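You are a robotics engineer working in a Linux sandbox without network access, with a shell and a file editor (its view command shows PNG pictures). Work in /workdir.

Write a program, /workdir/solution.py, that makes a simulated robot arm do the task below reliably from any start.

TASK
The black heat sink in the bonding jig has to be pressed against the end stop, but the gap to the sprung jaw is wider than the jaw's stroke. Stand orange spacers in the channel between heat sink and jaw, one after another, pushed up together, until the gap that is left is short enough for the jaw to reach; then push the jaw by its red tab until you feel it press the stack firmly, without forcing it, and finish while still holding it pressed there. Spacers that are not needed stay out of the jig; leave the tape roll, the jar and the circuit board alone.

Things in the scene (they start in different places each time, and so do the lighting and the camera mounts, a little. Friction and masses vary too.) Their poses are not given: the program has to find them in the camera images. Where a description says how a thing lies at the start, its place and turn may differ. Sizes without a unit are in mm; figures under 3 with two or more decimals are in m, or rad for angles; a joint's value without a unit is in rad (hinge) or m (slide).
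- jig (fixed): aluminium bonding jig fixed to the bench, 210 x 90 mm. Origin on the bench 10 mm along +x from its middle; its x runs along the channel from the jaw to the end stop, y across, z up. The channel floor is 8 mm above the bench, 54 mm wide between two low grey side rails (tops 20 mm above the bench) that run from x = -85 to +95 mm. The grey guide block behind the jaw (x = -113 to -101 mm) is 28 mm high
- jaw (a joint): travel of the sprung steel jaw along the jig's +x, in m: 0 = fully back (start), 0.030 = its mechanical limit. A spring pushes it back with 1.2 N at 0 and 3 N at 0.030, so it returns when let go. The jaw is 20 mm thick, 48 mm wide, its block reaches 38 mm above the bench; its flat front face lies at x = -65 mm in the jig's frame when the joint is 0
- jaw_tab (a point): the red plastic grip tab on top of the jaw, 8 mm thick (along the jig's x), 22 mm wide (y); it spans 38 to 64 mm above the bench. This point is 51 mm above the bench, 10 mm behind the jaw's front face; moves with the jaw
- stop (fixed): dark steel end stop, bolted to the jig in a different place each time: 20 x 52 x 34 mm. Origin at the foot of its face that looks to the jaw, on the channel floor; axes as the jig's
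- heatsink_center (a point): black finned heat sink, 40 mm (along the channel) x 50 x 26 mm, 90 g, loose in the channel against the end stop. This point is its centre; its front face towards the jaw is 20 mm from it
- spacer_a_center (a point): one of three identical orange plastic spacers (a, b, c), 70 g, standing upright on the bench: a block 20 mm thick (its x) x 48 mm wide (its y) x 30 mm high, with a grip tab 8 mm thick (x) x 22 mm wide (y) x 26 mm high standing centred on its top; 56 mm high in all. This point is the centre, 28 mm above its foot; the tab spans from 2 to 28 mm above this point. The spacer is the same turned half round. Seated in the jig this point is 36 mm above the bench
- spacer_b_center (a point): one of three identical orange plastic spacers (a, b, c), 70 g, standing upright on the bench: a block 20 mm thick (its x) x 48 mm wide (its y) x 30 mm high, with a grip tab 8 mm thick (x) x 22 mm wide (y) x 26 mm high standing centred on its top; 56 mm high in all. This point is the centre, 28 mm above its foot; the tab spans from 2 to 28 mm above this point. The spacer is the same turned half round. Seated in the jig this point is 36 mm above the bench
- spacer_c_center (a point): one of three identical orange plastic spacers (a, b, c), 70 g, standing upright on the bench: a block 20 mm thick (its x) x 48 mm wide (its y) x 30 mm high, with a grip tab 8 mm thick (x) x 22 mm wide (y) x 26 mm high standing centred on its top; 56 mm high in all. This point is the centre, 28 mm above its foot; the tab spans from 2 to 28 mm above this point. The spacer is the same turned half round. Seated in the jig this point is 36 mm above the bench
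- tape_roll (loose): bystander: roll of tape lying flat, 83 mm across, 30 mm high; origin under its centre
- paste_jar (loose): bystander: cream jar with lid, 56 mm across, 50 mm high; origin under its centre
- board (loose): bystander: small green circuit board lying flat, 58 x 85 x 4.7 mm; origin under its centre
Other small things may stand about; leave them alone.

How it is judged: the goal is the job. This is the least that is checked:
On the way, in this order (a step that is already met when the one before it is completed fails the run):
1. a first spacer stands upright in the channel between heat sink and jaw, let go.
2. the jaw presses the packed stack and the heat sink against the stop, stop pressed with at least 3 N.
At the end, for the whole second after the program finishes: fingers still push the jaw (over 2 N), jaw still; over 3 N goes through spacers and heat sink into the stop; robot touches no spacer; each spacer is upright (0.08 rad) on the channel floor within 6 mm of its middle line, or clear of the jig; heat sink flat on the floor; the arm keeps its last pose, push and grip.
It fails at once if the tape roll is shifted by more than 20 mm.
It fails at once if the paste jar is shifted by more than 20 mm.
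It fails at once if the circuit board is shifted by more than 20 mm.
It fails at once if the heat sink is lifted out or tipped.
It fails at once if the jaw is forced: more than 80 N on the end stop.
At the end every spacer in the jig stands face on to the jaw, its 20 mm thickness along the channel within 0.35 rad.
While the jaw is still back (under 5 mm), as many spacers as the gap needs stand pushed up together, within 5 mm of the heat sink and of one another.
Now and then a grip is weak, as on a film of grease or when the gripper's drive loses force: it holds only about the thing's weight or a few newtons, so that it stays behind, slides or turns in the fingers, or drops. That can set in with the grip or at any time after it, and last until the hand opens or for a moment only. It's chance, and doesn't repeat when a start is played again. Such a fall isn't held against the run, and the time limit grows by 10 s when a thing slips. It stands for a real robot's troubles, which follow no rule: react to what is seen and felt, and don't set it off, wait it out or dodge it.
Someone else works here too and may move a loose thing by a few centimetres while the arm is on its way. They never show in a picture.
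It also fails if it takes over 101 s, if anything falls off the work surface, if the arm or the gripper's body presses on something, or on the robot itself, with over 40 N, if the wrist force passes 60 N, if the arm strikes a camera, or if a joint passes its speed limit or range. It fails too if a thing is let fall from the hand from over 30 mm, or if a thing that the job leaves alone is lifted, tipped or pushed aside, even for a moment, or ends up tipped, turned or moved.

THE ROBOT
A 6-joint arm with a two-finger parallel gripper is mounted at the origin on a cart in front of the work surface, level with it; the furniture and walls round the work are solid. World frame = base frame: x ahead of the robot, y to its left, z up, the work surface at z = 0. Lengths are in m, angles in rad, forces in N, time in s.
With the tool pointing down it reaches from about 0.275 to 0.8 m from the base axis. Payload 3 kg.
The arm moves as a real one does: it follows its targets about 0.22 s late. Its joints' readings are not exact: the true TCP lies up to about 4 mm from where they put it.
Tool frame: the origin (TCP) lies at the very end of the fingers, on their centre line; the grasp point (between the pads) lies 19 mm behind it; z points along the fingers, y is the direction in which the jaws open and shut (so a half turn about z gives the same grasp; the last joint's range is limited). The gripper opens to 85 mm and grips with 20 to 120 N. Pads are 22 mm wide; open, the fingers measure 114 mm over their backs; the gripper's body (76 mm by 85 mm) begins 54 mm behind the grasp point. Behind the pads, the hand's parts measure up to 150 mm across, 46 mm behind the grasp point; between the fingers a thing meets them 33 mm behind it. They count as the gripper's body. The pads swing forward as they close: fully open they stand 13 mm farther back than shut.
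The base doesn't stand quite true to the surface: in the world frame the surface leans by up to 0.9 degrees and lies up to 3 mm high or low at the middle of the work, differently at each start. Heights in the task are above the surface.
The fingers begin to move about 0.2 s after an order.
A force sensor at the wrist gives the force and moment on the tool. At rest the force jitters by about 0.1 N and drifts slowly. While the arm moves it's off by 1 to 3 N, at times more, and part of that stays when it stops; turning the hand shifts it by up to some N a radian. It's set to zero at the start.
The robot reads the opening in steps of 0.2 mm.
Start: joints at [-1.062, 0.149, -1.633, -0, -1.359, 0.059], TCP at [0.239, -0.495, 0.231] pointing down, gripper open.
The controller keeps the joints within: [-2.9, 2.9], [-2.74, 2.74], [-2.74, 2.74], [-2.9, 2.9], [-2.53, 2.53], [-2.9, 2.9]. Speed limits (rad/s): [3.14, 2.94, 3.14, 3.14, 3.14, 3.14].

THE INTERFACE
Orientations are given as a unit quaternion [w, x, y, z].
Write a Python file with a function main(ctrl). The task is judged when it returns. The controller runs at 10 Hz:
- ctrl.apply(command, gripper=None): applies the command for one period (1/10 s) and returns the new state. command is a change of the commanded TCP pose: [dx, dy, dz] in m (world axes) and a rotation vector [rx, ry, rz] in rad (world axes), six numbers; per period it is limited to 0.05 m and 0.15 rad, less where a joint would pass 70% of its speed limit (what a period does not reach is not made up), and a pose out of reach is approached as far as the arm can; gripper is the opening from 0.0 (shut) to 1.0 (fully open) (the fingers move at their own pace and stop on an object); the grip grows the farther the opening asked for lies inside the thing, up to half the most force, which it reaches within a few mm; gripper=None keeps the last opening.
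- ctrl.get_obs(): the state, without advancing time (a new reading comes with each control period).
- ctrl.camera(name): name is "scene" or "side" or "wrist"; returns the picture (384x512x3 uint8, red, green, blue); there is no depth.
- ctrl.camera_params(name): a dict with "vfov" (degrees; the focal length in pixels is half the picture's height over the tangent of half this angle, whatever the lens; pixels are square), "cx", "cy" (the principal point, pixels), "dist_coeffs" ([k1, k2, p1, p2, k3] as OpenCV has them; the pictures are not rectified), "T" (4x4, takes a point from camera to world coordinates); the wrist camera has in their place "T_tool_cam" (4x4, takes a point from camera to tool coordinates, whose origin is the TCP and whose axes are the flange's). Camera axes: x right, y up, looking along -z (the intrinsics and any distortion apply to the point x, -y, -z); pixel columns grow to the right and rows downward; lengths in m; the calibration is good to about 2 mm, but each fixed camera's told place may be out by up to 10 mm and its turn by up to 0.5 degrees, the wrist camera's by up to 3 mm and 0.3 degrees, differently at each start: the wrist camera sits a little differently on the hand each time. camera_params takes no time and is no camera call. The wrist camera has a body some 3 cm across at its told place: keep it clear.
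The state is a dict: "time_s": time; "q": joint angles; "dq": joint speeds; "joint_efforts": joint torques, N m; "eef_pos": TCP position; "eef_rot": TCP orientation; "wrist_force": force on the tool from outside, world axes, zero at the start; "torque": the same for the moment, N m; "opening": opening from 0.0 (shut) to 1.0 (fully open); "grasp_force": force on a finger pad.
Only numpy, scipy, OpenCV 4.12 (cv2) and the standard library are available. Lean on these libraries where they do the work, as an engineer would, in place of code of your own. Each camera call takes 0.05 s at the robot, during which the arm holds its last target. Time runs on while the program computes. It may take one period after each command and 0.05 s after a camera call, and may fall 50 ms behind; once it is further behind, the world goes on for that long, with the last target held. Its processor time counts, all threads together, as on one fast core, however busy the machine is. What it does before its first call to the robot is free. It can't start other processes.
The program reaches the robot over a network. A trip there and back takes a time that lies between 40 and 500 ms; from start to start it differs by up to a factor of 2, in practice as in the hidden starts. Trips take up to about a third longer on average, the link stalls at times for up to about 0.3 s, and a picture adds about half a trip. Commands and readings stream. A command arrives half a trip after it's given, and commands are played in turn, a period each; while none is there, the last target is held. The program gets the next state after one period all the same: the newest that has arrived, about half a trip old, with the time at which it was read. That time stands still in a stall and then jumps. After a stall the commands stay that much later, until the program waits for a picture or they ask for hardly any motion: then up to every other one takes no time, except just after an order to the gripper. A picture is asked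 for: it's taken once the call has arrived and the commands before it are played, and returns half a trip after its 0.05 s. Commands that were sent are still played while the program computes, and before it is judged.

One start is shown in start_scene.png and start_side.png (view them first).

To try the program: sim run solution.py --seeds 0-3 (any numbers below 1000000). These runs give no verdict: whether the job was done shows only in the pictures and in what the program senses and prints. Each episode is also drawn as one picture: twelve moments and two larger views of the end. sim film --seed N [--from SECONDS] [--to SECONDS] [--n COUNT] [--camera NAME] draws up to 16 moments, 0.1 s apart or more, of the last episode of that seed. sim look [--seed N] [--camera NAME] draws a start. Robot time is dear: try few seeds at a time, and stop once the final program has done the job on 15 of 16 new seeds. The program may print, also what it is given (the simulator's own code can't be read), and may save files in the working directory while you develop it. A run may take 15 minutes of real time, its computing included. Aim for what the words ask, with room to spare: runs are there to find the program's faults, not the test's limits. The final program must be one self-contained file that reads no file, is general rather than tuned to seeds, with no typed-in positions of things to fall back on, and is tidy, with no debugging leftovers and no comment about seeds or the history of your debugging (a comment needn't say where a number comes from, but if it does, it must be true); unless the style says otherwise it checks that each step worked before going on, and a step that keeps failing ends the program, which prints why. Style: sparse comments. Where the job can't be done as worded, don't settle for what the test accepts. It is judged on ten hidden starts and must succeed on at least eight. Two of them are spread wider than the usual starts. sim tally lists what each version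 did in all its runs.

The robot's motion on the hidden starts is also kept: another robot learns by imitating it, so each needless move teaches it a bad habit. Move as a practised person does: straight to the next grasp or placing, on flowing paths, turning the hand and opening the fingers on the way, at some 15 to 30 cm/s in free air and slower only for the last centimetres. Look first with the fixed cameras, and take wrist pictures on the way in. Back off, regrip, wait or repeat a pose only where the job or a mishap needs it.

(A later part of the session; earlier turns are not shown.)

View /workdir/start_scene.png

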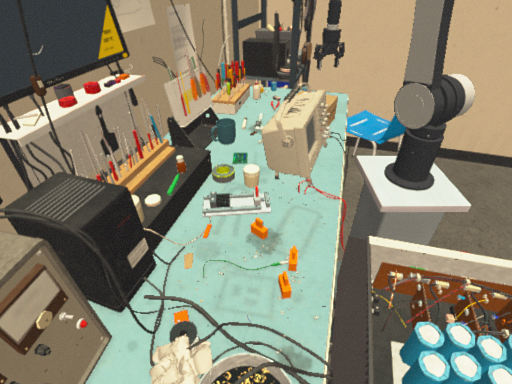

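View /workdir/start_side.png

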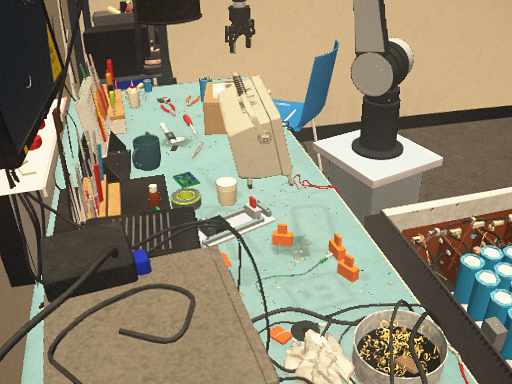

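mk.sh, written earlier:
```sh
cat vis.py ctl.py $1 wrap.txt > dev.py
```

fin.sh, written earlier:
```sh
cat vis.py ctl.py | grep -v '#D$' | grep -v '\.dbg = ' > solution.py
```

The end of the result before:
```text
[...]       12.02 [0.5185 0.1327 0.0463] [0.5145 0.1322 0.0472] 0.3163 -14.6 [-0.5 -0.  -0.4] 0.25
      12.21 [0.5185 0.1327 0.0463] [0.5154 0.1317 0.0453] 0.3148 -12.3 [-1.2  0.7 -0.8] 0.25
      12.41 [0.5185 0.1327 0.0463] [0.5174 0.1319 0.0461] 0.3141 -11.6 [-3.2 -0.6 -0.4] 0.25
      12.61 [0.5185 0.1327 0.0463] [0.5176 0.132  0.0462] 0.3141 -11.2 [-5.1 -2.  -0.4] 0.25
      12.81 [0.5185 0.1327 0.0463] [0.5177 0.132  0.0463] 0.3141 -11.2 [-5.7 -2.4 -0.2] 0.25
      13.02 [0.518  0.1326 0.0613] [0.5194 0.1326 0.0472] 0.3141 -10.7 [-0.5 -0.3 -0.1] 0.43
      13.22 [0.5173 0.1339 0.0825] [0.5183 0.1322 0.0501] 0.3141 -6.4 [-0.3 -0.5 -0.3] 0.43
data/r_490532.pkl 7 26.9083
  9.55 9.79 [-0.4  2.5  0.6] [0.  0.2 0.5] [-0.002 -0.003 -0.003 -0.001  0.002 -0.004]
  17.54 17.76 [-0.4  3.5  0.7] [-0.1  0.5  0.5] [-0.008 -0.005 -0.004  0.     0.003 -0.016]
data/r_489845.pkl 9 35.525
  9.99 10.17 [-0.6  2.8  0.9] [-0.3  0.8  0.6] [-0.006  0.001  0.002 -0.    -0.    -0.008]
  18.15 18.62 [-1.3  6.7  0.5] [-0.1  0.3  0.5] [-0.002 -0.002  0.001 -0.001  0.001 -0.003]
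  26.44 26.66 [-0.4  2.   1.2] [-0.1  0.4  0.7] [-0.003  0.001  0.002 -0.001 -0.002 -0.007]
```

```bash
cd /workdir && cat ctl.py && cat mk.sh fin.sh wrap.txt
```

```bash
cd /workdir && cat vis.py; sim tally
```

```text


# ------------------------------------------------------------------ motion

PERIOD = 0.1
FAST, CARRY, LIFT, NEAR = 0.28, 0.22, 0.15, 0.08
TURN_RATE, TILT_RATE = 1.4, 0.8
CRUISE_HEIGHT = 0.31  # clears the instruments on the bench
OPEN, STROKE = 0.43, 0.085
SQUEEZE = 0.0016  # about 30 N on the pads
GRASP = frame(z=0.0375)  # the hand in the spacer's frame

# The side of the oscilloscope, part of the furniture: the hand stays at a y above these, by x.
WALL_X, WALL_Y = (0.485, 0.505, 0.55), (0.075, 0.027, 0.0)
KNUCKLE_OUT, KNUCKLE_UP = 0.070, 0.060


def lean_for(pose, below=0.0):
    """The least roll, about a point so far below the fingertips, that keeps the knuckles off the wall."""
    x, y, _ = transform(pose, np.array([0, -KNUCKLE_OUT, 0]))
    room = y + KNUCKLE_OUT - np.interp(x, WALL_X, WALL_Y)
    leans = np.linspace(0, 0.7, 71)
    reach = KNUCKLE_OUT * np.cos(leans) - (KNUCKLE_UP + below) * np.sin(leans)
    return leans[min((reach > room).sum(), len(leans) - 1)]


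class Arm:
    def __init__(self, ctrl):
        self.ctrl, self.state = ctrl, ctrl.get_obs()
        self.target, self.grip = self.hand, 1.0

    @property
    def hand(self):
        tool = frame(*self.state["eef_pos"])
        tool[:3, :3] = Rotation.from_quat(np.roll(self.state["eef_rot"], -1)).as_matrix()
        return tool @ HAND_TO_TOOL

    @property
    def force(self):
        return np.asarray(self.state["wrist_force"])

    def empty(self):
        return self.state["opening"] < self.grip + 0.004 and self.state["grasp_force"] < 3

    def step(self, target):
        turn = Rotation.from_matrix(target[:3, :3] @ self.target[:3, :3].T).as_rotvec()
        self.state = self.ctrl.apply(np.r_[target[:3, 3] - self.target[:3, 3], turn], self.grip)
        self.target = target

    def hold(self, periods, until=None):
        for _ in range(periods):
            if until and until():
                return True
            self.step(self.target)
        return bool(until and until())

    def move(self, *legs, until=None, blend=3):
        """Flow through legs of (pose, speed[, opening from the leg's end on]). True if until() cut it short."""
        knots, times, grips = [coords(self.target)], [0.0], []
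        for pose, speed, *grip in legs:
            change = coords(pose) - knots[-1]
            times.append(times[-1] + max(norm(change[:3]) / speed, abs(change[3]) / TURN_RATE,
                                         norm(change[4:]) / TILT_RATE, 1e-3))
            knots.append(knots[-1] + change)
            grips += [(times[-1], opening) for opening in grip]
        ticks = np.arange(2 - blend, np.ceil(times[-1] / PERIOD) + blend) * PERIOD
        path = [np.convolve(np.interp(ticks, times, axis), np.ones(blend) / blend, "valid")
                for axis in np.transpose(knots)]
        for tick, point in zip(ticks, np.transpose(path)):
            while grips and grips[0][0] <= tick + PERIOD:
                self.grip = grips.pop(0)[1]
            self.step(frame(*point))
            if until and until():
                return True
        return False

    def bump(self, limit):
        """A test for being pushed up by more than the limit from now on."""
        rest = self.force[2]
        return lambda: self.force[2] - rest > limit

    def grasp(self, width=0.022):
        self.hold(2)
        self.grip = (width - SQUEEZE) / STROKE
        if not self.hold(15, until=lambda: self.state["grasp_force"] > 8) and self.empty():
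            raise Mishap("the fingers closed on nothing")

    def release(self):
        self.grip = OPEN
        self.hold(3)

    def look(self, settle=4):
        self.hold(settle)
        for _ in range(3):
            image, params = self.ctrl.camera("wrist"), self.ctrl.camera_params("wrist")
            self.state = self.ctrl.get_obs()
            if np.abs(self.state["dq"][:3]).max() < 0.06:
                break
        return View(image, params, self.hand @ HAND_TO_TOOL @ params["T_tool_cam"],
                    [(hand_shape(self.state["opening"]), self.hand)])


# --------------------------------------------------------------------- job

MAX_MISHAPS = 6
UPRIGHT_TILT = 0.15
MAX_SPACER_LEAN = 0.45
PRESS_FORCE = 15.0


class Job:
    def __init__(self, ctrl):
        self.ctrl, self.arm = ctrl, Arm(ctrl)
        self.jig = self.sink = self.stop = self.needed = None
        self.stack = []  # spacers put in, in the jig's frame, from the heat sink back
        self.free = []  # the other spacers, in the world frame
        self.trouble = None  # where to look after a mishap
        self.regrips = 0

    def run(self):
        self.survey()
        mishaps = 0
        for _ in range(15):
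            try:
                if self.advance():
                    return
            except Mishap as mishap:
                print("Mishap:", mishap)
                mishaps += 1
                if mishaps > MAX_MISHAPS:
                    raise Failure(f"too many mishaps, the last: {mishap}")
                self.take_stock()
        raise Failure("the spacers cannot be put in order")

    def advance(self):
        """Do what is next; True when the jaw is pressed."""
        self.free.sort(key=lambda spacer: distance(spacer, self.at(self.seat())))
        strays = [spacer for spacer in self.free if self.on_jig(spacer)]
        upright = [spacer for spacer in strays or self.free if tilt(spacer) < UPRIGHT_TILT]
        short = len(self.stack) < self.needed
        if short and upright:
            self.insert(upright[0])
        elif strays:
            self.move_aside(strays[0])
        elif not short:
            self.press()
            return True
        elif not self.free:
            self.trouble = self.at(0, 0.2)
            raise Mishap("no spacer in sight")
        elif ready := [spacer for spacer in self.free if self.ready_to_stand(spacer)]:
            self.stand_up(ready[0])
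        else:
            self.move_aside(self.free[0])
        return False

    # What is where

    def at(self, x, y=0.0, z=0.0):
        """A level pose at a point of the jig."""
        return frame(*transform(self.jig, np.array([x, y, z])), heading(self.jig))

    def slot(self, x, z, y=0.0):
        """A spacer in the channel with its lowest edge at z, leaning away from the wall if it must."""
        lean = min(lean_for(self.at(self.seat() - 0.006), GRASP[2, 3]), MAX_SPACER_LEAN)
        edge = min(0.024, 0.027 - 0.011 * np.tan(lean))
        return self.at(x, y + edge, z) @ frame(roll=-lean) @ frame(y=-0.024)

    def local(self, T):
        return (inv(self.jig) @ T)[:3, 3]

    def bodies(self):
        return [(JIG, self.jig), (STOP, self.jig @ frame(self.stop)), (SINK, self.jig @ frame(self.sink)),
                *((SPACER, self.jig @ spacer) for spacer in self.stack)]

    def seat(self):
        """Where the next spacer's middle belongs once all is packed against the stop."""
        return self.stop - SINK_LENGTH - THICKNESS * (len(self.stack) + 0.5)

    def rear(self):
        """Where the stack now ends towards the jaw."""
        return self.stack[-1][0, 3] - THICKNESS / 2 if self.stack else self.sink

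    def stack_will_do(self):
        """Whether it is packed, or else leaves room for the next spacer, which will push it up."""
        if len(self.stack) < self.needed:
            return self.rear() - JAW_FACE > THICKNESS + 0.005
        return self.rear() > self.seat() + THICKNESS / 2 - 0.0035

    def on_jig(self, spacer):
        x, y, _ = transform(inv(self.jig) @ spacer, SPACER.points).T
        return bool(((np.abs(x + 0.01) < 0.102) & (np.abs(y) < 0.042)).any())

    def in_channel(self, spacer):
        _, y, z = self.local(spacer)
        return self.on_jig(spacer) and abs(y) < 0.007 and z < FLOOR + 0.006

    def forget(self, spacer):
        self.free = [other for other in self.free if other is not spacer]

    def notice(self, view, level, fallen=False):
        """Bring the list of free spacers up to date from a wrist picture; returns those seen."""
        seen = [spacer for spacer in find_spacers(view, level, self.bodies(), fallen)
                if self.local(spacer)[2] < 0.03 or distance(spacer, self.jig) < 0.17]
        for spacer in seen:
            old = min(self.free, key=lambda other: distance(other, spacer), default=None)
            if old is not None and distance(old, spacer) < 0.045:
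                self.forget(old)
        self.free += seen
        return seen

    def refit(self, view, held=()):
        """Measure the jig and the stack afresh. False unless all is as it should be.

        A spacer that is not seen standing in its place leaves the stack.
        """
        jig, match = fit(view, JIG, self.jig, [0.002, 0.002, 0.002, 0.01, 0, 0], [*self.bodies()[1:], *held])
        print("  refit", coords(jig)[:4], match) #D
        if match < 0.4:
            return False
        self.jig, count = jig, len(self.stack)
        if not self.stack:
            jig_body, stop_body, sink_body = self.bodies()
            stop, match = fit(view, *stop_body, [0.002, 0, 0, 0, 0, 0], [jig_body, sink_body, *held])
            print("  stop", self.stop, self.local(stop)[0], match) #D
            if match > 0.6:
                self.sink += self.local(stop)[0] - self.stop
                self.stop = self.local(stop)[0]
        while self.stack:
            last = self.jig @ self.stack.pop()
            last, match = fit(view, SPACER, last, [0.004, 0.003, 0, 0.05, 0, 0.03],
                              [*self.bodies(), *held], (10, 5, 3, 2))
            print("  last", self.local(last)[:2], tilt(last), match, "seat", self.seat()) #D
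            if match > 0.62 and tilt(last) < 0.08:
                self.stack.append(inv(self.jig) @ last)
                break
        return len(self.stack) == count

    def survey(self):
        """Find things with the fixed cameras, then measure the gap on the way in over the jig."""
        arm, rough, spacers = self.arm, None, []
        for name in ("scene", "side"):
            params = self.ctrl.camera_params(name)
            view = View(self.ctrl.camera(name), params, params["T"])
            rough = find_jig(view) if rough is None else rough
            spacers = max(spacers, find_spacers(view, 0.0, height_spread=0)[:3], key=len)
            if rough is not None and len(spacers) == 3:
                break
        if rough is None:
            raise Failure("the fixed cameras do not show the jig")
        print(coords(rough), find_jig.dbg, find_spacers.dbg) #D
        start, above = arm.target, rough @ frame(-0.03, 0.035, 0.19)
        arm.move((between(start, above, 0.15, CRUISE_HEIGHT), FAST, OPEN),
                 (between(start, above, 0.85, CRUISE_HEIGHT), FAST), (above, FAST), blend=4)
        for _ in range(3):
            view = arm.look(2)
            guess = find_jig(view, rough)
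            self.jig, match = fit(view, JIG, rough if guess is None else guess,
                                  [0.01, 0.01, 0.005, 0.05, 0.003, 0])
            if match > 0.55 and (load := find_load(view, self.jig)):
                break
        else:
            raise Failure("the wrist camera does not show the jig and its load")
        self.sink, self.stop = load
        gap = self.stop - SINK_LENGTH - JAW_FACE
        self.needed = int(np.ceil((gap - (JAW_STROKE - 0.002)) / THICKNESS))
        print(f"The gap of {gap * 1000:.0f} mm needs {self.needed} spacer(s).")
        if not 1 <= self.needed <= 3:
            raise Failure("the gap cannot be bridged with one to three spacers")
        shift = transform(self.jig, JAW_TAB) - transform(rough, JAW_TAB)
        self.free = [frame(*shift) @ spacer for spacer in spacers]
        self.notice(view, self.jig[2, 3])
        print(coords(self.jig), match, load, len(self.free)) #D

    def take_stock(self):
        """Look from above at the jig and at the place of the last trouble."""
        x, y, _ = self.local(self.trouble)
        self.fly(self.at(np.clip(x, -0.08, 0.02) - 0.05, np.clip(0.6 * y, 0.05, 0.15), 0.18))
        view = self.arm.look()
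        self.refit(view)
        if self.stack and not self.stack_will_do():
            self.stack.pop()
        self.free = [spacer for spacer in self.free if distance(spacer, self.trouble) > 0.04]
        self.notice(view, self.jig[2, 3], fallen=True)
        print("  stock", len(self.stack), [(self.local(s).round(3), round(tilt(s), 2)) for s in self.free], find_spacers.dbg) #D

    # Handling spacers

    def way_out(self):
        """The hand drawn back along its fingers until they are above all tabs."""
        start = self.arm.target
        return start @ frame(z=max(self.jig[2, 3] + 0.086 - start[2, 3], 0) / start[2, 2])

    def fly(self, goal):
        """Take the open hand to a pose."""
        self.arm.grip, out = OPEN, self.way_out()
        legs = [(goal, FAST)]
        if out[2, 3] > self.arm.target[2, 3] + 0.01:
            legs[:0] = [(out, LIFT), (between(out, goal, 0.2, out[2, 3] + 0.005), FAST)]
        self.arm.move(*legs)

    def pick(self, spacer):
        arm = self.arm
        self.trouble = spacer
        level = max(spacer[2, 3], self.jig[2, 3] - 0.002)
        hover = facing(frame(*spacer[:2, 3], level, heading(spacer)), self.jig)
        if self.in_channel(spacer):
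            hover = self.slot(self.local(spacer)[0], FLOOR)
        hover = hover @ frame(-0.012, 0, 0.082)
        self.fly(hover)
        seen = [other for other in self.notice(arm.look(), level) if distance(other, spacer) < 0.07]
        if not seen:
            raise Mishap("the spacer is not standing where it was")
        print("spacer", coords(spacer)[:4], find_spacers.dbg) #D
        self.trouble = spacer = min(seen, key=lambda other: distance(other, spacer))
        self.forget(spacer)
        spacer = facing(spacer, hover)
        print("      ", coords(spacer)[:4]) #D
        if self.in_channel(spacer):
            spacer = self.slot(self.local(spacer)[0], FLOOR)
            arm.grip = OPEN + tilt(spacer)
        if arm.move((spacer @ frame(z=0.072), 0.12), (spacer @ GRASP, NEAR), until=arm.bump(10)):
            raise Mishap("the fingers came down on something")
        arm.grasp()
        print("grip", arm.state["opening"], arm.state["grasp_force"], arm.force) #D
        return spacer

    def haul(self, *legs):
        """Move with a spacer in hand, minding where it was last felt."""
        def lost():
            if not self.arm.empty():
                self.trouble = self.arm.hand
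            return self.arm.empty()

        if self.arm.move(*legs, until=lost):
            raise Mishap("the spacer slipped out of the fingers")

    def entry(self):
        """Where a spacer goes down into the channel, clear of both stack and jaw."""
        touch = self.rear() - THICKNESS / 2
        return max(touch - 0.006, (touch + JAW_FACE + THICKNESS / 2) / 2)

    def carry(self, spacer):
        """Bring the held spacer in from the side, to hang over its place in the channel."""
        beside = self.slot(self.entry(), 0.048, 0.05)
        tabs = [self.at(JAW_TAB[0]), *(self.jig @ other for other in self.stack)]
        blocked = (any(clearance(other, spacer, beside) < 0.06 for other in self.free)
                   or any(clearance(tab, spacer, beside) < 0.042 for tab in tabs))
        beside = raised(beside, 0.024 if blocked else 0) @ GRASP
        start = self.arm.target
        up = raised(start, beside[2, 3] - start[2, 3] - (0 if blocked else 0.012))
        self.haul((up, LIFT), (between(up, beside, 0.25, beside[2, 3]), CARRY), (beside, CARRY),
                  (self.slot(self.entry(), 0.048) @ GRASP, LIFT))

    def measure_grasp(self, view):
        """The hand in the held spacer's frame, allowing for a slide or turn in the pads."""
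        hand, best, best_match = self.arm.hand, None, 0.7
        for turn, slide in itertools.product((0, -0.2, 0.2), (0, 0.007, 0.014)):
            guess = hand @ frame(z=0.008, pitch=turn) @ frame(z=-0.008 - slide) @ inv(GRASP)
            held, match = fit(view, SPACER, guess, [0.003, 0.003, 0.004, 0.05, 0.05, 0], self.bodies(), (10, 5, 3, 2))
            grasp = inv(held) @ hand
            if match > best_match and grasp[2, 3] > GRASP[2, 3] - 0.005 and tilt(grasp) < 0.35:
                best, best_match = grasp, match
            if best_match > 0.8:
                break
        print("held", None if best is None else coords(best), best_match, turn, slide) #D
        return best

    def insert(self, spacer):
        arm = self.arm
        spacer = self.pick(spacer)
        if self.in_channel(spacer):
            self.haul((raised(arm.target, 0.007), 0.04))
            self.push_up(GRASP, [])
            return
        try:
            self.carry(spacer)
        except Mishap as mishap:
            if distance(self.trouble, spacer) > 0.02 or self.regrips >= 3:
                raise
            print("Mishap:", mishap)
            self.regrips += 1
            self.free.append(spacer)
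            return
        for _ in range(3):
            view = arm.look(3)
            if arm.empty():
                raise Mishap("the spacer slipped out of the fingers")
            grasp = self.measure_grasp(view)
            if grasp is None:
                break
            if not (self.refit(view, [(SPACER, arm.hand @ inv(grasp))]) and self.stack_will_do()):
                break
            if self.push_up(grasp, [(self.slot(self.entry(), 0.036) @ grasp, 0.05)]):
                return
            self.haul((self.slot(self.entry(), 0.048) @ grasp, NEAR))
        self.set_down(arm.hand @ inv(GRASP if grasp is None else grasp), heading(arm.target))
        raise Mishap("the spacer would not go in as it was held")

    def push_up(self, grasp, legs):
        """Lower the held spacer to just over the floor, push it up to the stack and let go.

        False if it came down on something early; it is then still held.
        """
        arm, touch, seat = self.arm, self.rear() - THICKNESS / 2, self.seat()
        rest, bumped, gripping = arm.force, arm.bump(6), arm.state["grasp_force"] > 8

        def place(hand):
            return self.local(hand @ inv(grasp) @ frame(y=0.024))

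        def packed():
            x, _, z = place(arm.hand)
            pushing = (rest - arm.force) @ self.jig[:3, 0]
            return z < FLOOR + 0.005 and (pushing > 3 or x > seat + 0.0002)

        def stop():
            return packed() or bumped() or arm.empty() or (gripping and arm.state["grasp_force"] < 8)

        if not arm.move(*legs, (self.slot(touch - 0.002, FLOOR + 0.010) @ grasp, 0.05),
                        (self.slot(touch, FLOOR + 0.004) @ grasp, 0.025),
                        (self.slot(seat + 0.0007, FLOOR + 0.0025) @ grasp, 0.015), until=stop):
            arm.hold(12, until=stop)
        print("  seated", place(arm.hand) - [seat, 0.024, FLOOR], tilt(arm.target), arm.force - rest, arm.state["grasp_force"]) #D
        self.trouble = arm.hand
        if arm.empty():
            raise Mishap("the spacer slipped out of the fingers")
        if legs and place(arm.hand)[2] > FLOOR + 0.005:
            return False
        arm.release()
        self.stack.append(frame(min(place(arm.hand)[0] + 0.001, seat), 0, FLOOR))
        return True

    def clear_spot(self):
        """A place on the bench beside the jig, away from the wall and from the free spacers."""
        spots = [self.at(x, 0.16) for x in (-0.01, -0.07, 0.05)]
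        return max(spots, key=lambda spot: min([0.09, *(distance(spot, other) for other in self.free)]))

    def set_down(self, spacer, yaw):
        """Carry the held spacer, as it hangs, to a clear spot and let go just over the bench."""
        arm, spot = self.arm, self.clear_spot()
        hang = arm.hand[2, 3] - transform(spacer, SPACER.corners)[..., 2].min()
        up = raised(arm.target, max(self.jig[2, 3] + 0.072 + hang - arm.target[2, 3], 0))
        down = frame(*spot[:3, 3], yaw) @ frame(z=hang + 0.003)
        self.haul((up, LIFT), (raised(down, up[2, 3] - down[2, 3]), CARRY), (raised(down, 0.025), LIFT))
        arm.move((down, 0.04), until=arm.bump(6))
        arm.hold(2)
        arm.release()
        self.trouble = spot

    def locate_fallen(self, spacer, hand):
        """Hover before taking a fallen spacer with the hand so, and measure it closely."""
        self.trouble = spacer
        self.forget(spacer)
        if lean_for(frame(*hand[:3, 3])) > 0.1:
            raise Failure("a spacer has fallen where the hand cannot reach it")
        self.fly(frame(*hand[:2, 3], max(hand[2, 3] + 0.05, self.jig[2, 3] + 0.085), heading(hand)) @ frame(-0.02))
        slack = 0.1 * (self.on_jig(spacer) or abs(spacer[2, 2]) > 0.01)
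        spacer, match = fit(self.arm.look(), SPACER, spacer, [0.006, 0.006, 0.003, 0.1, slack, slack],
                            self.bodies(), (14, 8, 4, 2))
        print("  fallen", self.local(spacer), tilt(spacer), match) #D
        if match < 0.6:
            raise Mishap("the fallen spacer is not where it was")
        return spacer

    def move_aside(self, spacer):
        """Take a spacer by its tab however it lies, and lay it by the jig with the tab towards it."""
        arm = self.arm
        axis = 1 if abs(spacer[2, 1]) < 0.7 else 0

        def hand_for(spacer):
            x, y, z = transform(spacer, np.array([0, 0, 0.046]))
            hand = frame(x, y, 0, np.arctan2(spacer[1, axis], spacer[0, axis]) + np.pi / 2)
            return raised(hand, max(z - 0.006, self.at(*self.local(hand)[:2])[2, 3] + 0.005))

        first = facing(hand_for(spacer), self.jig)
        spacer = self.locate_fallen(spacer, first)
        hand = facing(hand_for(spacer), first)
        if arm.move((raised(hand, 0.04), 0.12), (raised(hand, 0.01), NEAR), (hand, 0.03), until=arm.bump(10)):
            raise Mishap("the fingers came down on something")
        arm.grasp(0.022 if axis else 0.008)
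        tab_ahead = np.sign(hand[:3, 0] @ spacer[:3, 2]) if tilt(spacer) > 0.5 else 0
        self.set_down(spacer, heading(self.jig) - tab_ahead * np.pi / 2)
        if self.needed > len(self.stack) and not any(tilt(other) < UPRIGHT_TILT for other in self.free):
            self.take_stock()

    def ready_to_stand(self, spacer):
        x, y, _ = self.local(spacer)
        return -spacer[:3, 2] @ self.jig[:3, 1] > 0.9 and abs(x) < 0.1 and 0.185 < y < 0.25

    def stand_up(self, spacer):
        """Take a lying spacer's tab with the hand leaning one way, and set it down leaning the other."""
        arm = self.arm

        def level_hand(spacer):
            return frame(*transform(spacer, np.array([0, 0, 0.040])), np.arctan2(-spacer[1, 2], -spacer[0, 2]))

        spacer = self.locate_fallen(spacer, level_hand(spacer))
        on_end = abs(spacer[2, 1]) > 0.7
        hand = level_hand(spacer) @ frame(z=0.003, pitch=-0.87)
        if arm.move((hand @ frame(z=0.045), 0.12), (hand @ frame(z=0.012), NEAR), (hand, 0.03), until=arm.bump(10)):
            raise Mishap("the fingers came down on something")
        arm.grasp(0.008 if on_end else 0.022)
        standing = frame(*hand[:2, 3], self.at(*self.local(hand)[:2])[2, 3], heading(hand))
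        down = standing @ frame(z=0.044, pitch=np.pi / 2) @ inv(level_hand(spacer)) @ hand
        self.haul((raised(hand, 0.045), 0.1), (raised(down, 0.015), 0.1))
        arm.move((down, 0.03), until=arm.bump(5))
        arm.hold(3)
        arm.release()
        self.free.append(standing @ frame(yaw=np.pi / 2 * on_end))

    # The jaw

    def press(self):
        """Check the stack, then push the red tab from behind with shut fingers until it bears."""
        arm, behind, height = self.arm, JAW_TAB[0] - 0.004 - 0.011, 0.046
        self.trouble = self.at(self.rear())
        lean = lean_for(self.at(behind - 0.007))

        def pusher(travel, z=height):
            tips = self.at(behind + travel, -0.008 * np.tan(lean), height) @ frame(roll=-lean)
            return tips @ frame(z=(z - height) / np.cos(lean))

        over, out = pusher(-0.007, 0.084), self.way_out()
        if distance(out, over) < 0.12 and out[2, 3] < over[2, 3] + 0.01:
            arm.move((out, LIFT, 0.0), (pusher(self.local(out)[0] - behind, 0.086), LIFT), (over, LIFT))
        else:
            self.fly(over @ frame(y=0.03))
            arm.move((over, LIFT, 0.0))
        if not (self.refit(arm.look()) and self.stack_will_do()):
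            raise Mishap("the stack is not packed")
        travel = self.seat() + THICKNESS / 2 - JAW_FACE
        rest = arm.force

        def push():
            return (rest - arm.force) @ self.jig[:3, 0]

        if arm.move((pusher(-0.007, height + 0.015), 0.12), (pusher(-0.007), NEAR), (pusher(travel - 0.0035), 0.05),
                    until=arm.bump(12)):
            raise Mishap("the fingers came down on something")
        creep = travel - 0.0035
        while push() < PRESS_FORCE:
            if creep > travel + 0.012:
                raise Failure("the jaw meets no resistance")
            creep += 0.0003
            read_at = arm.state["time_s"]
            arm.step(pusher(creep))
            if push() > 8:
                arm.hold(3)
            arm.hold(5, until=lambda: arm.state["time_s"] > read_at)
        arm.hold(3)
        moved = self.local(arm.hand)[0] - behind
        print("press", travel, moved, arm.force - rest) #D
        if abs(moved - travel) > 0.006:
            raise Failure(f"the jaw stopped after {moved * 1000:.0f} mm, not at the stack")
        print(f"Holding the jaw against the stack with {push():.0f} N.")


def main(ctrl):
    try:
        Job(ctrl).run()
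    except Failure as failure:
        print("Stopped:", failure)
cat vis.py ctl.py $1 wrap.txt > dev.py
cat vis.py ctl.py | grep -v '#D$' | grep -v '\.dbg = ' > solution.py


import pickle, time, traceback, builtins
np.set_printoptions(precision=4,suppress=True,linewidth=200)
_main=main
class Rec:
    def __init__(s,c):
        s.c=c; s.name='data/r_%06d.pkl'%(time.time()*1e5%1e6); s.f=open(s.name,'wb',buffering=0); s.n=0
        s.w('par',{n:c.camera_params(n) for n in ['scene','side','wrist']})
    def w(s,k,v): s.f.write(pickle.dumps((k,v)))
    def apply(s,cmd,g=None):
        o=s.c.apply(cmd,g); s.w('log',(np.array(cmd),g,o)); s.n+=1; return o
    def get_obs(s): return s.c.get_obs()
    def camera_params(s,n): return s.c.camera_params(n)
    def camera(s,n):
        im=s.c.camera(n); s.w('pics',(n,im,s.c.get_obs(),s.n)); return im
def main(ctrl):
    global print
    r=Rec(ctrl)
    def print(*a):
        a=[round(float(x),4) if isinstance(x,float) else x for x in a]
        builtins.print('%.1f'%ctrl.get_obs()['time_s'],*a)
    print(r.name)
    try: _main(r)
    except Exception: builtins.print(traceback.format_exc())
```

```text
"""Pack the bonding jig with spacers, then press its jaw against the stack."""
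import itertools

import cv2
import numpy as np
from scipy.optimize import least_squares
from scipy.spatial.transform import Rotation

cv2.setNumThreads(1)
inv, norm = np.linalg.inv, np.linalg.norm

FLOOR = 0.008
JAW_FACE = -0.065
JAW_STROKE = 0.030
JAW_TAB = np.array([-0.075, 0, 0.051])
SINK_LENGTH = 0.040
THICKNESS = 0.020


class Failure(Exception):
    """The job cannot go on."""


class Mishap(Exception):
    """A step went wrong; look round and try again."""


# ---------------------------------------------------------------- geometry

def frame(x=0.0, y=0.0, z=0.0, yaw=0.0, pitch=0.0, roll=0.0):
    T = np.eye(4)
    T[:3, :3] = Rotation.from_euler("ZYX", [yaw, pitch, roll]).as_matrix()
    T[:3, 3] = x, y, z
    return T


def coords(T):
    return np.r_[T[:3, 3], Rotation.from_matrix(T[:3, :3]).as_euler("ZYX")]


def transform(T, points):
    return points @ T[:3, :3].T + T[:3, 3]


def heading(T):
    return np.arctan2(T[1, 0], T[0, 0])


def distance(A, B):
    return norm(A[:2, 3] - B[:2, 3])


def within_reach(point):
    return 0.275 < norm(point[:2]) < 0.8


def tilt(T):
    return np.arccos(np.clip(T[2, 2], -1, 1))


def raised(T, dz):
    return frame(z=dz) @ T


def between(A, B, share, z):
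    point = coords(A) + share * (coords(B) - coords(A))
    return frame(*point[:2], z, *point[3:])


def facing(T, other):
    """T, turned half round if that brings its heading nearer the other's."""
    return T if T[:3, 0] @ other[:3, 0] > 0 else T @ frame(yaw=np.pi)


def clearance(T, start, end):
    """How far T lies from the way from start to end, seen from above."""
    way, offset = (end - start)[:2, 3], (T - start)[:2, 3]
    return norm(offset - way * np.clip(offset @ way / (way @ way + 1e-12), 0, 1))


class Shape:
    """Boxes (x0, x1, y0, y1, z0, z1, edge radius in mm; top and side shade) and points on their edges."""

    def __init__(self, boxes, step=0.003, orange=False):
        boxes = np.array(boxes, float)
        self.low, self.high = boxes[:, 0:6:2] / 1000, boxes[:, 1:6:2] / 1000
        self.shades, self.orange = boxes[:, 7:], orange
        self.corners = np.array([[np.where(c, hi, lo) for c in np.ndindex(2, 2, 2)]
                                 for lo, hi in zip(self.low, self.high)])
        edges = []
        for corners, radius in zip(self.corners, boxes[:, 6] / 1000):
            for axis, unit in enumerate(np.eye(3)):
                length = np.ptp(corners[:, axis])
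                for corner in corners[corners[:, axis] == corners[0, axis]]:
                    faces = np.delete(np.diag(np.sign(corner - corners.mean(axis=0))), axis, 0)
                    edges += [(corner + s * unit, unit, *faces, [radius] * 3)
                              for s in np.linspace(0.002, length - 0.002, int(length / step))]
        edges = np.reshape(edges, (-1, 5, 3))
        self.points, self.tangents, self.faces, self.radii = edges[:, 0], edges[:, 1], edges[:, 2:4], edges[:, 4]

    def rounded(self, eye):
        """Where the rounded edges appear to lie, seen from eye."""
        facing = np.einsum("nij,nj->ni", self.faces, eye - self.points)
        mix = np.where(facing.prod(axis=1, keepdims=True) < 0, np.abs(facing[:, ::-1]), 1.0)
        mix /= norm(mix, axis=1, keepdims=True)
        return self.points + self.radii * np.einsum("ni,nij->nj", mix - 1, self.faces)


JIG = Shape([(-115, 95, -45, 45, 0, 8, 2, 1.0, 0.55),
             (-85, 95, -39, -27, 8, 20, 1.5, 0.65, 0.35),
             (-85, 95, 27, 39, 8, 20, 1.5, 0.65, 0.35),
             (-113, -101, -28, 28, 8, 28, 1, 0.65, 0.35),
             (-85, -65, -24, 24, 8, 38, 1, 0.8, 0.4),
             (-79, -71, -11, 11, 38, 64, 1, 0.1, 0.05)], step=0.005)
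STOP = Shape([(0, 20, -26, 26, 8, 42, 1, 0.4, 0.2)])
SINK = Shape([(0, 40, -25, 25, 8, 12, 0, 0.2, 0.1)], step=0.002)
SPACER = Shape([(-10, 10, -24, 24, 0, 30, 1.2, 1.0, 0.5),
                (-4, 4, -11, 11, 30, 56, 1.2, 1.0, 0.5)], step=0.002, orange=True)
SPACER_MIDDLE = np.array([0, 0, 0.02])
FLAT = [raised(rest, z) for z in (0, FLOOR, 0.02)
        for rest in (frame(), frame(z=0.010, pitch=np.pi / 2), frame(z=0.024, roll=np.pi / 2))]
ASKEW = [frame(z=0.025, **{axis: angle}) for axis in ("pitch", "roll") for angle in (0.1, 0.55, 1.0, 1.5)]
HAND_TO_TOOL = frame(roll=np.pi)  # the hand frame is the tool frame with z up


def hand_shape(opening):
    """What hides the view; its shade is unknown."""
    gap = 42.5 * opening
    boxes = [(-20, 20, -40, 40, 70, 100)]
    for side in (-1, 1):
        boxes += [(-12, 12, *sorted([side * (gap - 3), side * (gap + 9)]), 0, 40),
                  (-9, 9, *sorted([side * (gap + 1), side * (gap + 16)]), 4, 40),
                  (-18, 18, *sorted([side * (gap + 1), side * 75]), 38, 100)]
    return Shape([(*box, 0, np.nan, np.nan) for box in boxes], step=0.2)


# ------------------------------------------------------------------ vision

class View:
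    """A picture and the camera that took it."""

    def __init__(self, image, params, pose, blockers=()):
        self.pose, self.blockers = pose, list(blockers)
        self.to_camera = np.diag([1.0, -1, -1, 1]) @ inv(pose)
        self.focal = image.shape[0] / 2 / np.tan(np.radians(params["vfov"]) / 2)
        self.K = np.array([[self.focal, 0, params["cx"]], [0, self.focal, params["cy"]], [0, 0, 1]])
        self.dist = np.asarray(params["dist_coeffs"], float)
        rgb = image.astype(np.float32)
        self.whiteness = rgb.min(axis=2)
        self.warmth = rgb[..., 0] - rgb[..., 2]
        hue, saturation, value = cv2.split(cv2.cvtColor(image, cv2.COLOR_RGB2HSV))
        self.orange = ((hue >= 5) & (hue <= 28) & (saturation > 95) & (value > 45)).astype(np.uint8)
        self.redness = saturation * ((hue < 5) | (hue > 165)) * (value > 45)

    def project(self, points):
        local = transform(self.to_camera, points.reshape(-1, 3))
        xy = local[:, :2] / local[:, 2:]
        r2 = (xy ** 2).sum(axis=1, keepdims=True)
        k1, k2, p1, p2, k3 = self.dist
        xy = (xy * (1 + r2 * (k1 + r2 * (k2 + r2 * k3)) + 2 * xy @ [[p2], [p1]]) + r2 * [p2, p1])
        return (xy * self.focal + self.K[:2, 2]).reshape(*points.shape[:-1], 2)

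    def rays(self, pixels):
        xy = cv2.undistortPoints(np.asarray(pixels, float).reshape(-1, 1, 2), self.K, self.dist)[:, 0]
        rays = np.c_[xy, np.ones(len(xy))] @ self.to_camera[:3, :3]
        return rays / norm(rays, axis=1, keepdims=True)

    def on_level(self, pixel, z):
        ray, eye = self.rays(pixel)[0], self.pose[:3, 3]
        return eye + ray * (z - eye[2]) / ray[2]

    def cast(self, pixels, bodies, orange):
        """Depth and expected shade of what the pixels show."""
        rays = self.rays(pixels)
        depth = np.full(len(rays), np.inf)
        shade = np.full(len(rays), 0.0 if orange else 0.6)
        for shape, pose in bodies + self.blockers:
            eye, local = transform(inv(pose), self.pose[:3, 3]), rays @ pose[:3, :3] + 1e-12
            shades = shape.shades * (shape.orange == orange)
            for low, high, (top, side) in zip(shape.low, shape.high, shades):
                a, b = (low - eye) / local, (high - eye) / local
                entry = np.minimum(a, b)
                near = entry.max(axis=1)
                hit = (near < np.maximum(a, b).min(axis=1)) & (near < depth) & (near > 0)
                depth[hit] = near[hit]
                shade[hit] = side + (top - side) * np.abs(pose[2, entry[hit].argmax(axis=1)])
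        return depth, shade

    def silhouette(self, shape, pose, origin=(0, 0), size=None):
        mask = np.zeros(size or self.orange.shape, np.uint8)
        for corners in self.project(transform(pose, shape.corners)) - origin:
            cv2.fillConvexPoly(mask, cv2.convexHull(np.round(corners * 8).astype(np.int32)), 1, shift=3)
        return mask


def sample(image, pixels):
    return cv2.remap(image, pixels.astype(np.float32), None, cv2.INTER_LINEAR,
                     borderMode=cv2.BORDER_REPLICATE)


def blobs(mask):
    _, _, stats, centres = cv2.connectedComponentsWithStats(mask.astype(np.uint8))
    return [(box, centre) for box, centre in zip(stats[1:], centres[1:]) if box[-1] > 8]


def fit(view, shape, guess, spread, others=(), reaches=(6, 3, 2)):
    """Pull a shape's edges onto the picture's. Returns its pose and the share of edges that match.

    spread: how far x, y, z, yaw, pitch and roll may be out (0 holds one), in level axes
    that share the guess's heading.
    """
    image = view.warmth if shape.orange else view.whiteness
    free = np.flatnonzero(spread)
    basis = np.diag(spread)[free]
    axes = frame(*guess[:3, 3], heading(guess))
    lean = inv(axes) @ guess
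    shift, pose, match = np.zeros(len(free)), guess, 0.0
    for reach in reaches:
        points = transform(pose, shape.points)
        pixels = view.project(points)
        along = view.project(transform(pose, shape.points + 0.001 * shape.tangents)) - pixels
        normals = along[:, ::-1] * [1, -1] / (norm(along, axis=1, keepdims=True) + 1e-9)
        probes = np.stack([pixels, pixels + 1.2 * normals, pixels - 1.2 * normals])
        depth, shade = view.cast(probes, [(shape, pose), *others], shape.orange)
        contrast = np.subtract(*shade.reshape(3, -1)[1:])
        keep = ((depth[:len(points)] > norm(points - view.pose[:3, 3], axis=1) - 0.001)
                & (np.abs(contrast) > 0.19)
                & ((pixels > 4) & (pixels < np.array(image.shape[::-1]) - 5)).all(axis=1))
        if keep.sum() < 8:
            return guess, 0.0
        model = shape.rounded(transform(inv(pose), view.pose[:3, 3]))[keep]
        pixels, normals = view.project(transform(pose, model)), normals[keep]
        steps = np.arange(-reach - 1, reach + 1.1, 0.5)
        profiles = sample(image, pixels[:, None] + steps[:, None] * normals[:, None])
        slopes = (profiles[:, 4:] - profiles[:, :-4]) * np.sign(contrast[keep, None])
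        steps = steps[2:-2]
        peak = (slopes * np.exp(-0.5 * (steps / reach) ** 2)).argmax(axis=1)
        weights = np.maximum(slopes - 0.5 * slopes[np.arange(len(peak)), peak, None], 0)
        weights *= np.abs(steps - steps[peak, None]) <= 1.5
        seen = weights.max(axis=1) > 4
        targets = pixels + normals * (weights @ steps / (weights.sum(axis=1) + 1e-9))[:, None]

        def misses(shift):
            moved = view.project(transform(axes @ frame(*shift @ basis) @ lean, model[seen]))
            return ((moved - targets[seen]) * normals[seen]).sum(axis=1)

        def cost(shift):
            scaled = misses(shift) / (reach / 4)
            return np.r_[np.sign(scaled) * np.sqrt(np.log1p(scaled ** 2)), shift]

        shift = least_squares(cost, shift, method="lm", ftol=1e-3, max_nfev=60).x
        pose = axes @ frame(*shift @ basis) @ lean
        match = (np.abs(misses(shift)) < 1).sum() / len(model)
    return pose, match


def find_jig(view, near=None):
    """Rough pose: the red blob round which the jig's pattern of light and dark fits best."""
    edge, middle = np.arange(-0.110, 0.091, 0.01), np.arange(-0.058, 0.091, 0.005)
    strips = [(edge, 0.043, 0.007, 1.0), (edge, 0.062, 0.0, 0.5), (edge[3:], 0.033, 0.02, 0.5),
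              (middle, 0.006, 0.018, 1.0)]
    pattern = np.array([(x, side * y, z, shade) for row, y, z, shade in strips
                        for x in row for side in (-1, 1)])
    loads = np.arange(-0.005, 0.061, 0.008)
    wanted = pattern[:, 3:] * ((np.abs(pattern[:, 1:2]) > 0.01) | (np.abs(pattern[:, :1] - loads) > 0.03))
    wanted -= wanted.mean(axis=0)
    wanted /= norm(wanted, axis=0)
    yaws = np.arange(-np.pi, np.pi, 0.025)
    turns = Rotation.from_euler("z", yaws).as_matrix()
    turned = (pattern[:, :3] - JAW_TAB) @ turns.transpose(0, 2, 1)
    best, best_score = None, 0.5
    for (*_, area), centre in blobs(view.redness > 80) + blobs(view.redness > 140):
        spot = view.on_level(centre, JAW_TAB[2])
        area *= (norm(spot - view.pose[:3, 3]) / view.focal) ** 2
        if not (within_reach(spot) and 0.8e-4 < area < 9e-4):
            continue
        if near is not None and norm(spot - transform(near, JAW_TAB)) > 0.05:
            continue
        bench = np.median(sample(view.whiteness, view.project(turned + spot)))
        shades = np.where(cv2.dilate(view.orange, None), bench, view.whiteness)
        for nudge in np.ndindex(3, 3):
            place = spot + np.r_[np.subtract(nudge, 1) * 0.003, 0]
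            seen = sample(shades, view.project(turned + place))
            seen -= seen.mean(axis=1, keepdims=True)
            scores = (seen @ wanted).max(axis=1) / (norm(seen, axis=1) + 1e-6)
            i = scores.argmax()
            if scores[i] > best_score:
                best, best_score = frame(*place - turns[i] @ JAW_TAB, yaws[i]), scores[i]
                find_jig.dbg = scores[i], scores[np.cos(yaws - yaws[i]) < 0.9].max()
    return best


def find_load(view, jig):
    """Where along the channel the heat sink's front face and the stop's face lie, or None."""
    xs = np.arange(JAW_FACE + 0.008, 0.094, 0.0005)

    def profile(z, percentile):
        points = np.stack(np.broadcast_arrays(xs[:, None], np.linspace(-0.02, 0.02, 41), z), axis=-1)
        return np.percentile(sample(view.whiteness, view.project(transform(jig, points))), percentile, axis=1)

    shades = profile(SINK.high[0, 2], 80)
    dark = shades < np.percentile(shades, [10, 90]).mean()
    sink = xs[np.convolve(dark, np.ones(40), "valid").argmax()]
    shades = profile(STOP.high[0, 2], 50)
    rise = np.where(xs[4:-4] > sink + SINK_LENGTH + 0.015, shades[8:] - shades[:-8], 0)
    stop, match = fit(view, STOP, jig @ frame(xs[4 + rise.argmax()] - 0.02), [0.005, 0, 0, 0, 0, 0],
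                      [(JIG, jig), (SINK, jig @ frame(sink))])
    return (sink, (inv(jig) @ stop)[0, 3]) if match > 0.4 else None


def find_spacers(view, level, known=(), fallen=False, height_spread=0.004):
    """Poses of the spacers in view, best match first, leaving out those among the known bodies.

    Outlines of a spacer resting in each way are matched to the orange blobs, then fitted.
    """
    covered = np.zeros_like(view.orange)
    for shape, pose in known:
        if shape is SPACER:
            covered |= cv2.dilate(view.silhouette(SPACER, pose), None, iterations=2)
    orange = view.orange & ~covered
    for shape, pose in view.blockers:
        covered |= view.silhouette(shape, pose)
    evidence = np.where(orange, 1, covered - 1.0).astype(np.float32)
    flat = [0.005, 0.005, height_spread, 0.2, 0, 0], (6, 3, 2)
    searches = [(FLAT[:1], *flat)]
    if fallen:
        searches += [(FLAT[1:3], *flat), (FLAT[3:], *flat),
                     (ASKEW, [0.01, 0.01, 0.02, 0.2, 0.3, 0.3], (10, 6, 3, 2))]
    known, found = list(known), []
    for (left, top, width, height, area), centre in blobs(orange):
        spot = view.on_level(centre, level + 0.02)
        scale = view.focal / norm(spot - view.pose[:3, 3])
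        vivid = np.percentile(view.warmth[top:top + height, left:left + width], 92) > 125
        if not (vivid and within_reach(spot) and area < 90e-4 * scale ** 2):
            continue
        half = int(0.045 * scale)
        while (evidence[top:top + height, left:left + width] > 0).sum() > 5e-4 * scale ** 2:
            window = np.pad(evidence, half)[top:top + height + 2 * half, left:left + width + 2 * half]
            best_score, best = 0, None
            for rests, spread, reaches in searches:
                guesses = [best_outline(view, window, (left, top), half, raised(frame(yaw=yaw) @ rest, level))
                           for rest in rests for yaw in ((0, np.pi) if tilt(rest) else (0,))]
                for _, guess in sorted(guesses, key=lambda item: -item[0])[:8]:
                    pose, match = fit(view, SPACER, guess, spread, known, reaches)
                    inside = evidence[view.silhouette(SPACER, pose) > 0]
                    score = match * inside.sum() * (0.85 if rests is ASKEW else 1)
                    if match > 0.55 and inside.sum() > 0.4 * len(inside) and score > best_score:
                        best_score, best = score, (match, pose)
                if best and best[0] > 0.85:
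                    break
            if not best:
                break
            evidence[cv2.dilate(view.silhouette(SPACER, best[1]), None) > 0] = 0
            known.append((SPACER, best[1]))
            found.append(best)
    find_spacers.dbg = [round(f[0], 2) for f in found]
    return [pose for _, pose in sorted(found, key=lambda item: -item[0])]


def best_outline(view, window, corner, half, rest):
    """Best score and pose for a spacer resting so, over the window and half a turn."""
    centre = np.add(corner, np.array(window.shape[::-1]) // 2 - half)
    best = (-np.inf, None)
    for yaw in np.arange(0, np.pi, np.pi / 12):
        pose = moved_to(view, frame(yaw=yaw) @ rest, centre)
        outline = view.silhouette(SPACER, pose, centre - half, (2 * half + 1,) * 2).astype(np.float32)
        _, score, _, place = cv2.minMaxLoc(cv2.matchTemplate(window, outline, cv2.TM_CCORR))
        if score > best[0]:
            best = score, moved_to(view, pose, np.add(place, corner))
    return best


def moved_to(view, pose, pixel):
    """A spacer's pose, shifted level until its middle shows at the pixel."""
    middle = transform(pose, SPACER_MIDDLE)
    return frame(*view.on_level(pixel, middle[2]) - middle) @ pose
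versions 1-2: 2 runs
version 3, dev.py: 3 runs, on seeds 1-3; peak wrist force 63 N, highest fall 1 mm, largest shift of a thing to be left alone 0 mm
version 4, dev.py: 4 runs, on seeds 3-6; peak wrist force 21 N, highest fall 0 mm, largest shift of a thing to be left alone 0 mm
version 5, dev.py: 1 runs, on seeds 8; peak wrist force 43 N, highest fall 3 mm, largest shift of a thing to be left alone 0 mm
version 6, dev.py: 4 runs, on seeds 11,21,46,57; peak wrist force 47 N, highest fall 0 mm, largest shift of a thing to be left alone 0 mm
version 7, dev.py: 1 runs, on seeds 1; peak wrist force 41 N, highest fall 0 mm, largest shift of a thing to be left alone 0 mm
version 8, dev.py: 4 runs, on seeds 21-22,57,59; peak wrist force 34 N, highest fall 2 mm, largest shift of a thing to be left alone 0 mm
version 9, d3.py: 1 runs, on seeds 21; peak wrist force 60 N, highest fall 0 mm, largest shift of a thing to be left alone 0 mm
version 10, d2.py: 1 runs, on seeds 4; peak wrist force 18 N, highest fall 4 mm, largest shift of a thing to be left alone 0 mm
version 11, d1.py: 1 runs, on seeds 8; peak wrist force 18 N, highest fall 2 mm, largest shift of a thing to be left alone 0 mm
version 12, d3.py: 1 runs, on seeds 21; peak wrist force 24 N, highest fall 4 mm, largest shift of a thing to be left alone 0 mm
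version 13, d4.py: 1 runs, on seeds 3; peak wrist force 22 N, highest fall 2 mm, largest shift of a thing to be left alone 0 mm
version 14, dev.py: 4 runs, on seeds 100-103; peak wrist force 23 N, highest fall 1 mm, largest shift of a thing to be left alone 0 mm
The program as it stands hasn't run.
```

```bash
cd /workdir && python3 - <<'E'
s=open('ctl.py').read()
def r(a,b):
    global s
    assert s.count(a)==1,a
    s=s.replace(a,b)
r('''    def look(self, settle=4):
''','''    def look(self, settle=4, still=0.06):
        """A wrist picture, taken again if the arm's main joints were not yet so still."""
''')
r('.max() < 0.06:','.max() < still:')
r('view = arm.look(3)','view = arm.look(still=0.015)')
r('''(self.slot(self.entry(), 0.048) @ GRASP, LIFT))''','''(self.slot(self.entry(), 0.048) @ GRASP, 0.12))''')
r('self.jig = self.sink = self.stop = self.needed = None','self.jig = self.sink = self.stop = None')
r('''        gap = self.stop - SINK_LENGTH - JAW_FACE
        self.needed = int(np.ceil((gap - (JAW_STROKE - 0.002)) / THICKNESS))
        print(f"The gap of {gap * 1000:.0f} mm needs {self.needed} spacer(s).")
''','''        print(f"The gap of {self.gap * 1000:.0f} mm needs {self.needed} spacer(s).")
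''')
r('''    # What is where

''','''    # What is where

    @property
    def gap(self):
        return self.stop - SINK_LENGTH - JAW_FACE

    @property
    def needed(self):
        return int(np.ceil((self.gap - JAW_REACH) / THICKNESS))

''')
r('''PRESS_FORCE = 15.0
''','''PRESS_FORCE = 15.0
JAW_REACH = JAW_STROKE - 0.0012
''')
r('travel = self.seat() + THICKNESS / 2 - JAW_FACE','travel = self.gap - THICKNESS * len(self.stack)')
open('ctl.py','w').write(s)
s=open('vis.py').read()
r('''        facing = np.einsum''','''        fronts = np.einsum''')
r('''np.where(facing.prod(axis=1, keepdims=True) < 0, np.abs(facing[:, ::-1]), 1.0)''','''np.where(fronts.prod(axis=1, keepdims=True) < 0, np.abs(fronts[:, ::-1]), 1.0)''')
open('vis.py','w').write(s)
E
sh mk.sh; sh fin.sh; sim run dev.py --seeds 104-105
```

```text
seed 104: ran (28.8 s, 1.16 s of it while the program computed)
  peaks (forces smoothed over 0.04 s; joint_speed as a share of its limit): {'wrist_N': 20.77, 'joint_speed': 0.44}
  printed:
    0.0 data/r_176998.pkl
    0.8 [0.6316 0.161  0.     0.3584 0.     0.    ] (np.float64(0.7015769463176136), np.float64(0.433754044749393)) [np.float64(0.96), np.float64(0.91), np.float64(0.88)]
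    4.7 The gap of 58 mm needs 2 spacer(s).
    4.8 [ 0.6293  0.1549 -0.0015  0.2146  0.0021  0.    ] 0.7391 (np.float64(-0.008499999999999959), np.float64(0.03286590442850512)) 3
    6.4 spacer [ 0.4949  0.2682 -0.0041  0.0942] [np.float64(0.97), np.float64(0.94)]
    6.4        [0.4951 0.2673 0.0001 0.1005]
    7.9 grip 0.2472 28.5524 [-0.6422 -1.3512  9.3243]
    10.0 held [-0.0001  0.      0.0369  0.     -0.0229 -0.    ] 1.0 0 0
    10.1   refit [ 0.6277  0.1546 -0.0009  0.2122] 0.7982
    10.1   stop 0.0329 0.0329 0.8684
    12.0   seated [ 0.     -0.0002  0.0026] 0.0229 [-3.4133 -0.7641 -0.4658] 28.0099
    14.3 spacer [ 0.4184  0.3033 -0.002   2.4762] [np.float64(0.96)]
    14.3        [ 0.4172  0.3046 -0.0005 -0.6998]
    15.8 grip 0.2472 29.6902 [ 0.1485 -0.071   9.3952]
    18.2 held [-0.0018  0.0002  0.0353 -0.0002 -0.0216  0.    ] 1.0 0 0
    18.2   refit [ 0.6275  0.1545 -0.0013  0.2137] 0.8267
    18.2   last [-0.018 -0.001] 0.0078 0.9267 seat -0.0171
    20.4   seated [ 0.0002 -0.0003  0.0028] 0.0216 [-3.336  -0.9108 -0.6763] 29.1197
    22.2   refit [ 0.627   0.1553 -0.001   0.2155] 0.834
    22.3   last [-0.0377 -0.0019] 0.0307 1.0 seat -0.0371
    27.4 press 0.0179 0.0204 [-15.4418  -1.4554  13.553 ]
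    27.4 Holding the jaw against the stack with 15 N.
seed 105: ran (28.52 s, 1.24 s of it while the program computed)
  peaks (forces smoothed over 0.04 s; joint_speed as a share of its limit): {'wrist_N': 20.52, 'joint_speed': 0.51}; upsets: ['spacer_a was moved 29 mm at 5.6 s']
  printed:
    0.0 data/r_164077.pkl
    0.9 [0.5843 0.2119 0.     0.1584 0.     0.    ] (np.float64(0.7273202303115729), np.float64(0.39292543028625876)) [np.float64(0.97), np.float64(0.95), np.float64(0.95)]
    4.9 The gap of 53 mm needs 2 spacer(s).
    5.0 [0.587  0.2168 0.0024 0.0142 0.0026 0.    ] 0.8533 (np.float64(-0.012999999999999963), np.float64(0.027609488639594337)) 3
    7.1 spacer [0.3985 0.2902 0.0026 1.5918] [np.float64(1.0), np.float64(1.0)]
    7.1        [ 0.4171  0.3052  0.0028 -1.5057]
    8.6 grip 0.2526 13.3914 [-1.2301 -0.6794  9.1278]
    11.4 held [-0.0001  0.0038  0.0378 -0.0073 -0.0122  0.0001] 0.9038 0 0
    11.5   refit [0.585  0.2151 0.0035 0.0126] 0.8
    11.5   stop 0.0276 0.0279 0.92
    13.2   seated [-0.0006 -0.0001  0.0023] 0.0122 [-3.3457 -0.7982 -0.4053] 28.417
    15.2 spacer [0.5482 0.3993 0.0013 0.4597] [np.float64(0.93), np.float64(0.96)]
    15.2        [0.5535 0.3965 0.0011 0.4741]
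    16.7 grip 0.2472 29.1911 [-0.6255 -0.8507  7.657 ]
    18.9 held [ 0.0003  0.0035  0.037  -0.0088 -0.0243  0.0002] 0.9346 0 0
    18.9   refit [0.5852 0.2152 0.0035 0.0135] 0.8286
    18.9   last [-0.0237  0.0002] 0.0182 0.7898 seat -0.0221
    20.7   seated [-0.0008  0.0007  0.0024] 0.0243 [-3.125  -1.0071 -0.6653] 28.7396
    22.5   refit [0.5849 0.2156 0.0035 0.0124] 0.7799
    22.6   last [-0.0435  0.0003] 0.0173 0.9891 seat -0.0421
    27.1 press 0.0129 0.0128 [-16.8281   1.3446  11.943 ]
    27.1 Holding the jaw against the stack with 17 N.
seed 104 drawn, picture: /workdir/pics/film_30_104.png
seed 105 drawn, picture: /workdir/pics/film_30_105.png
2 run
```

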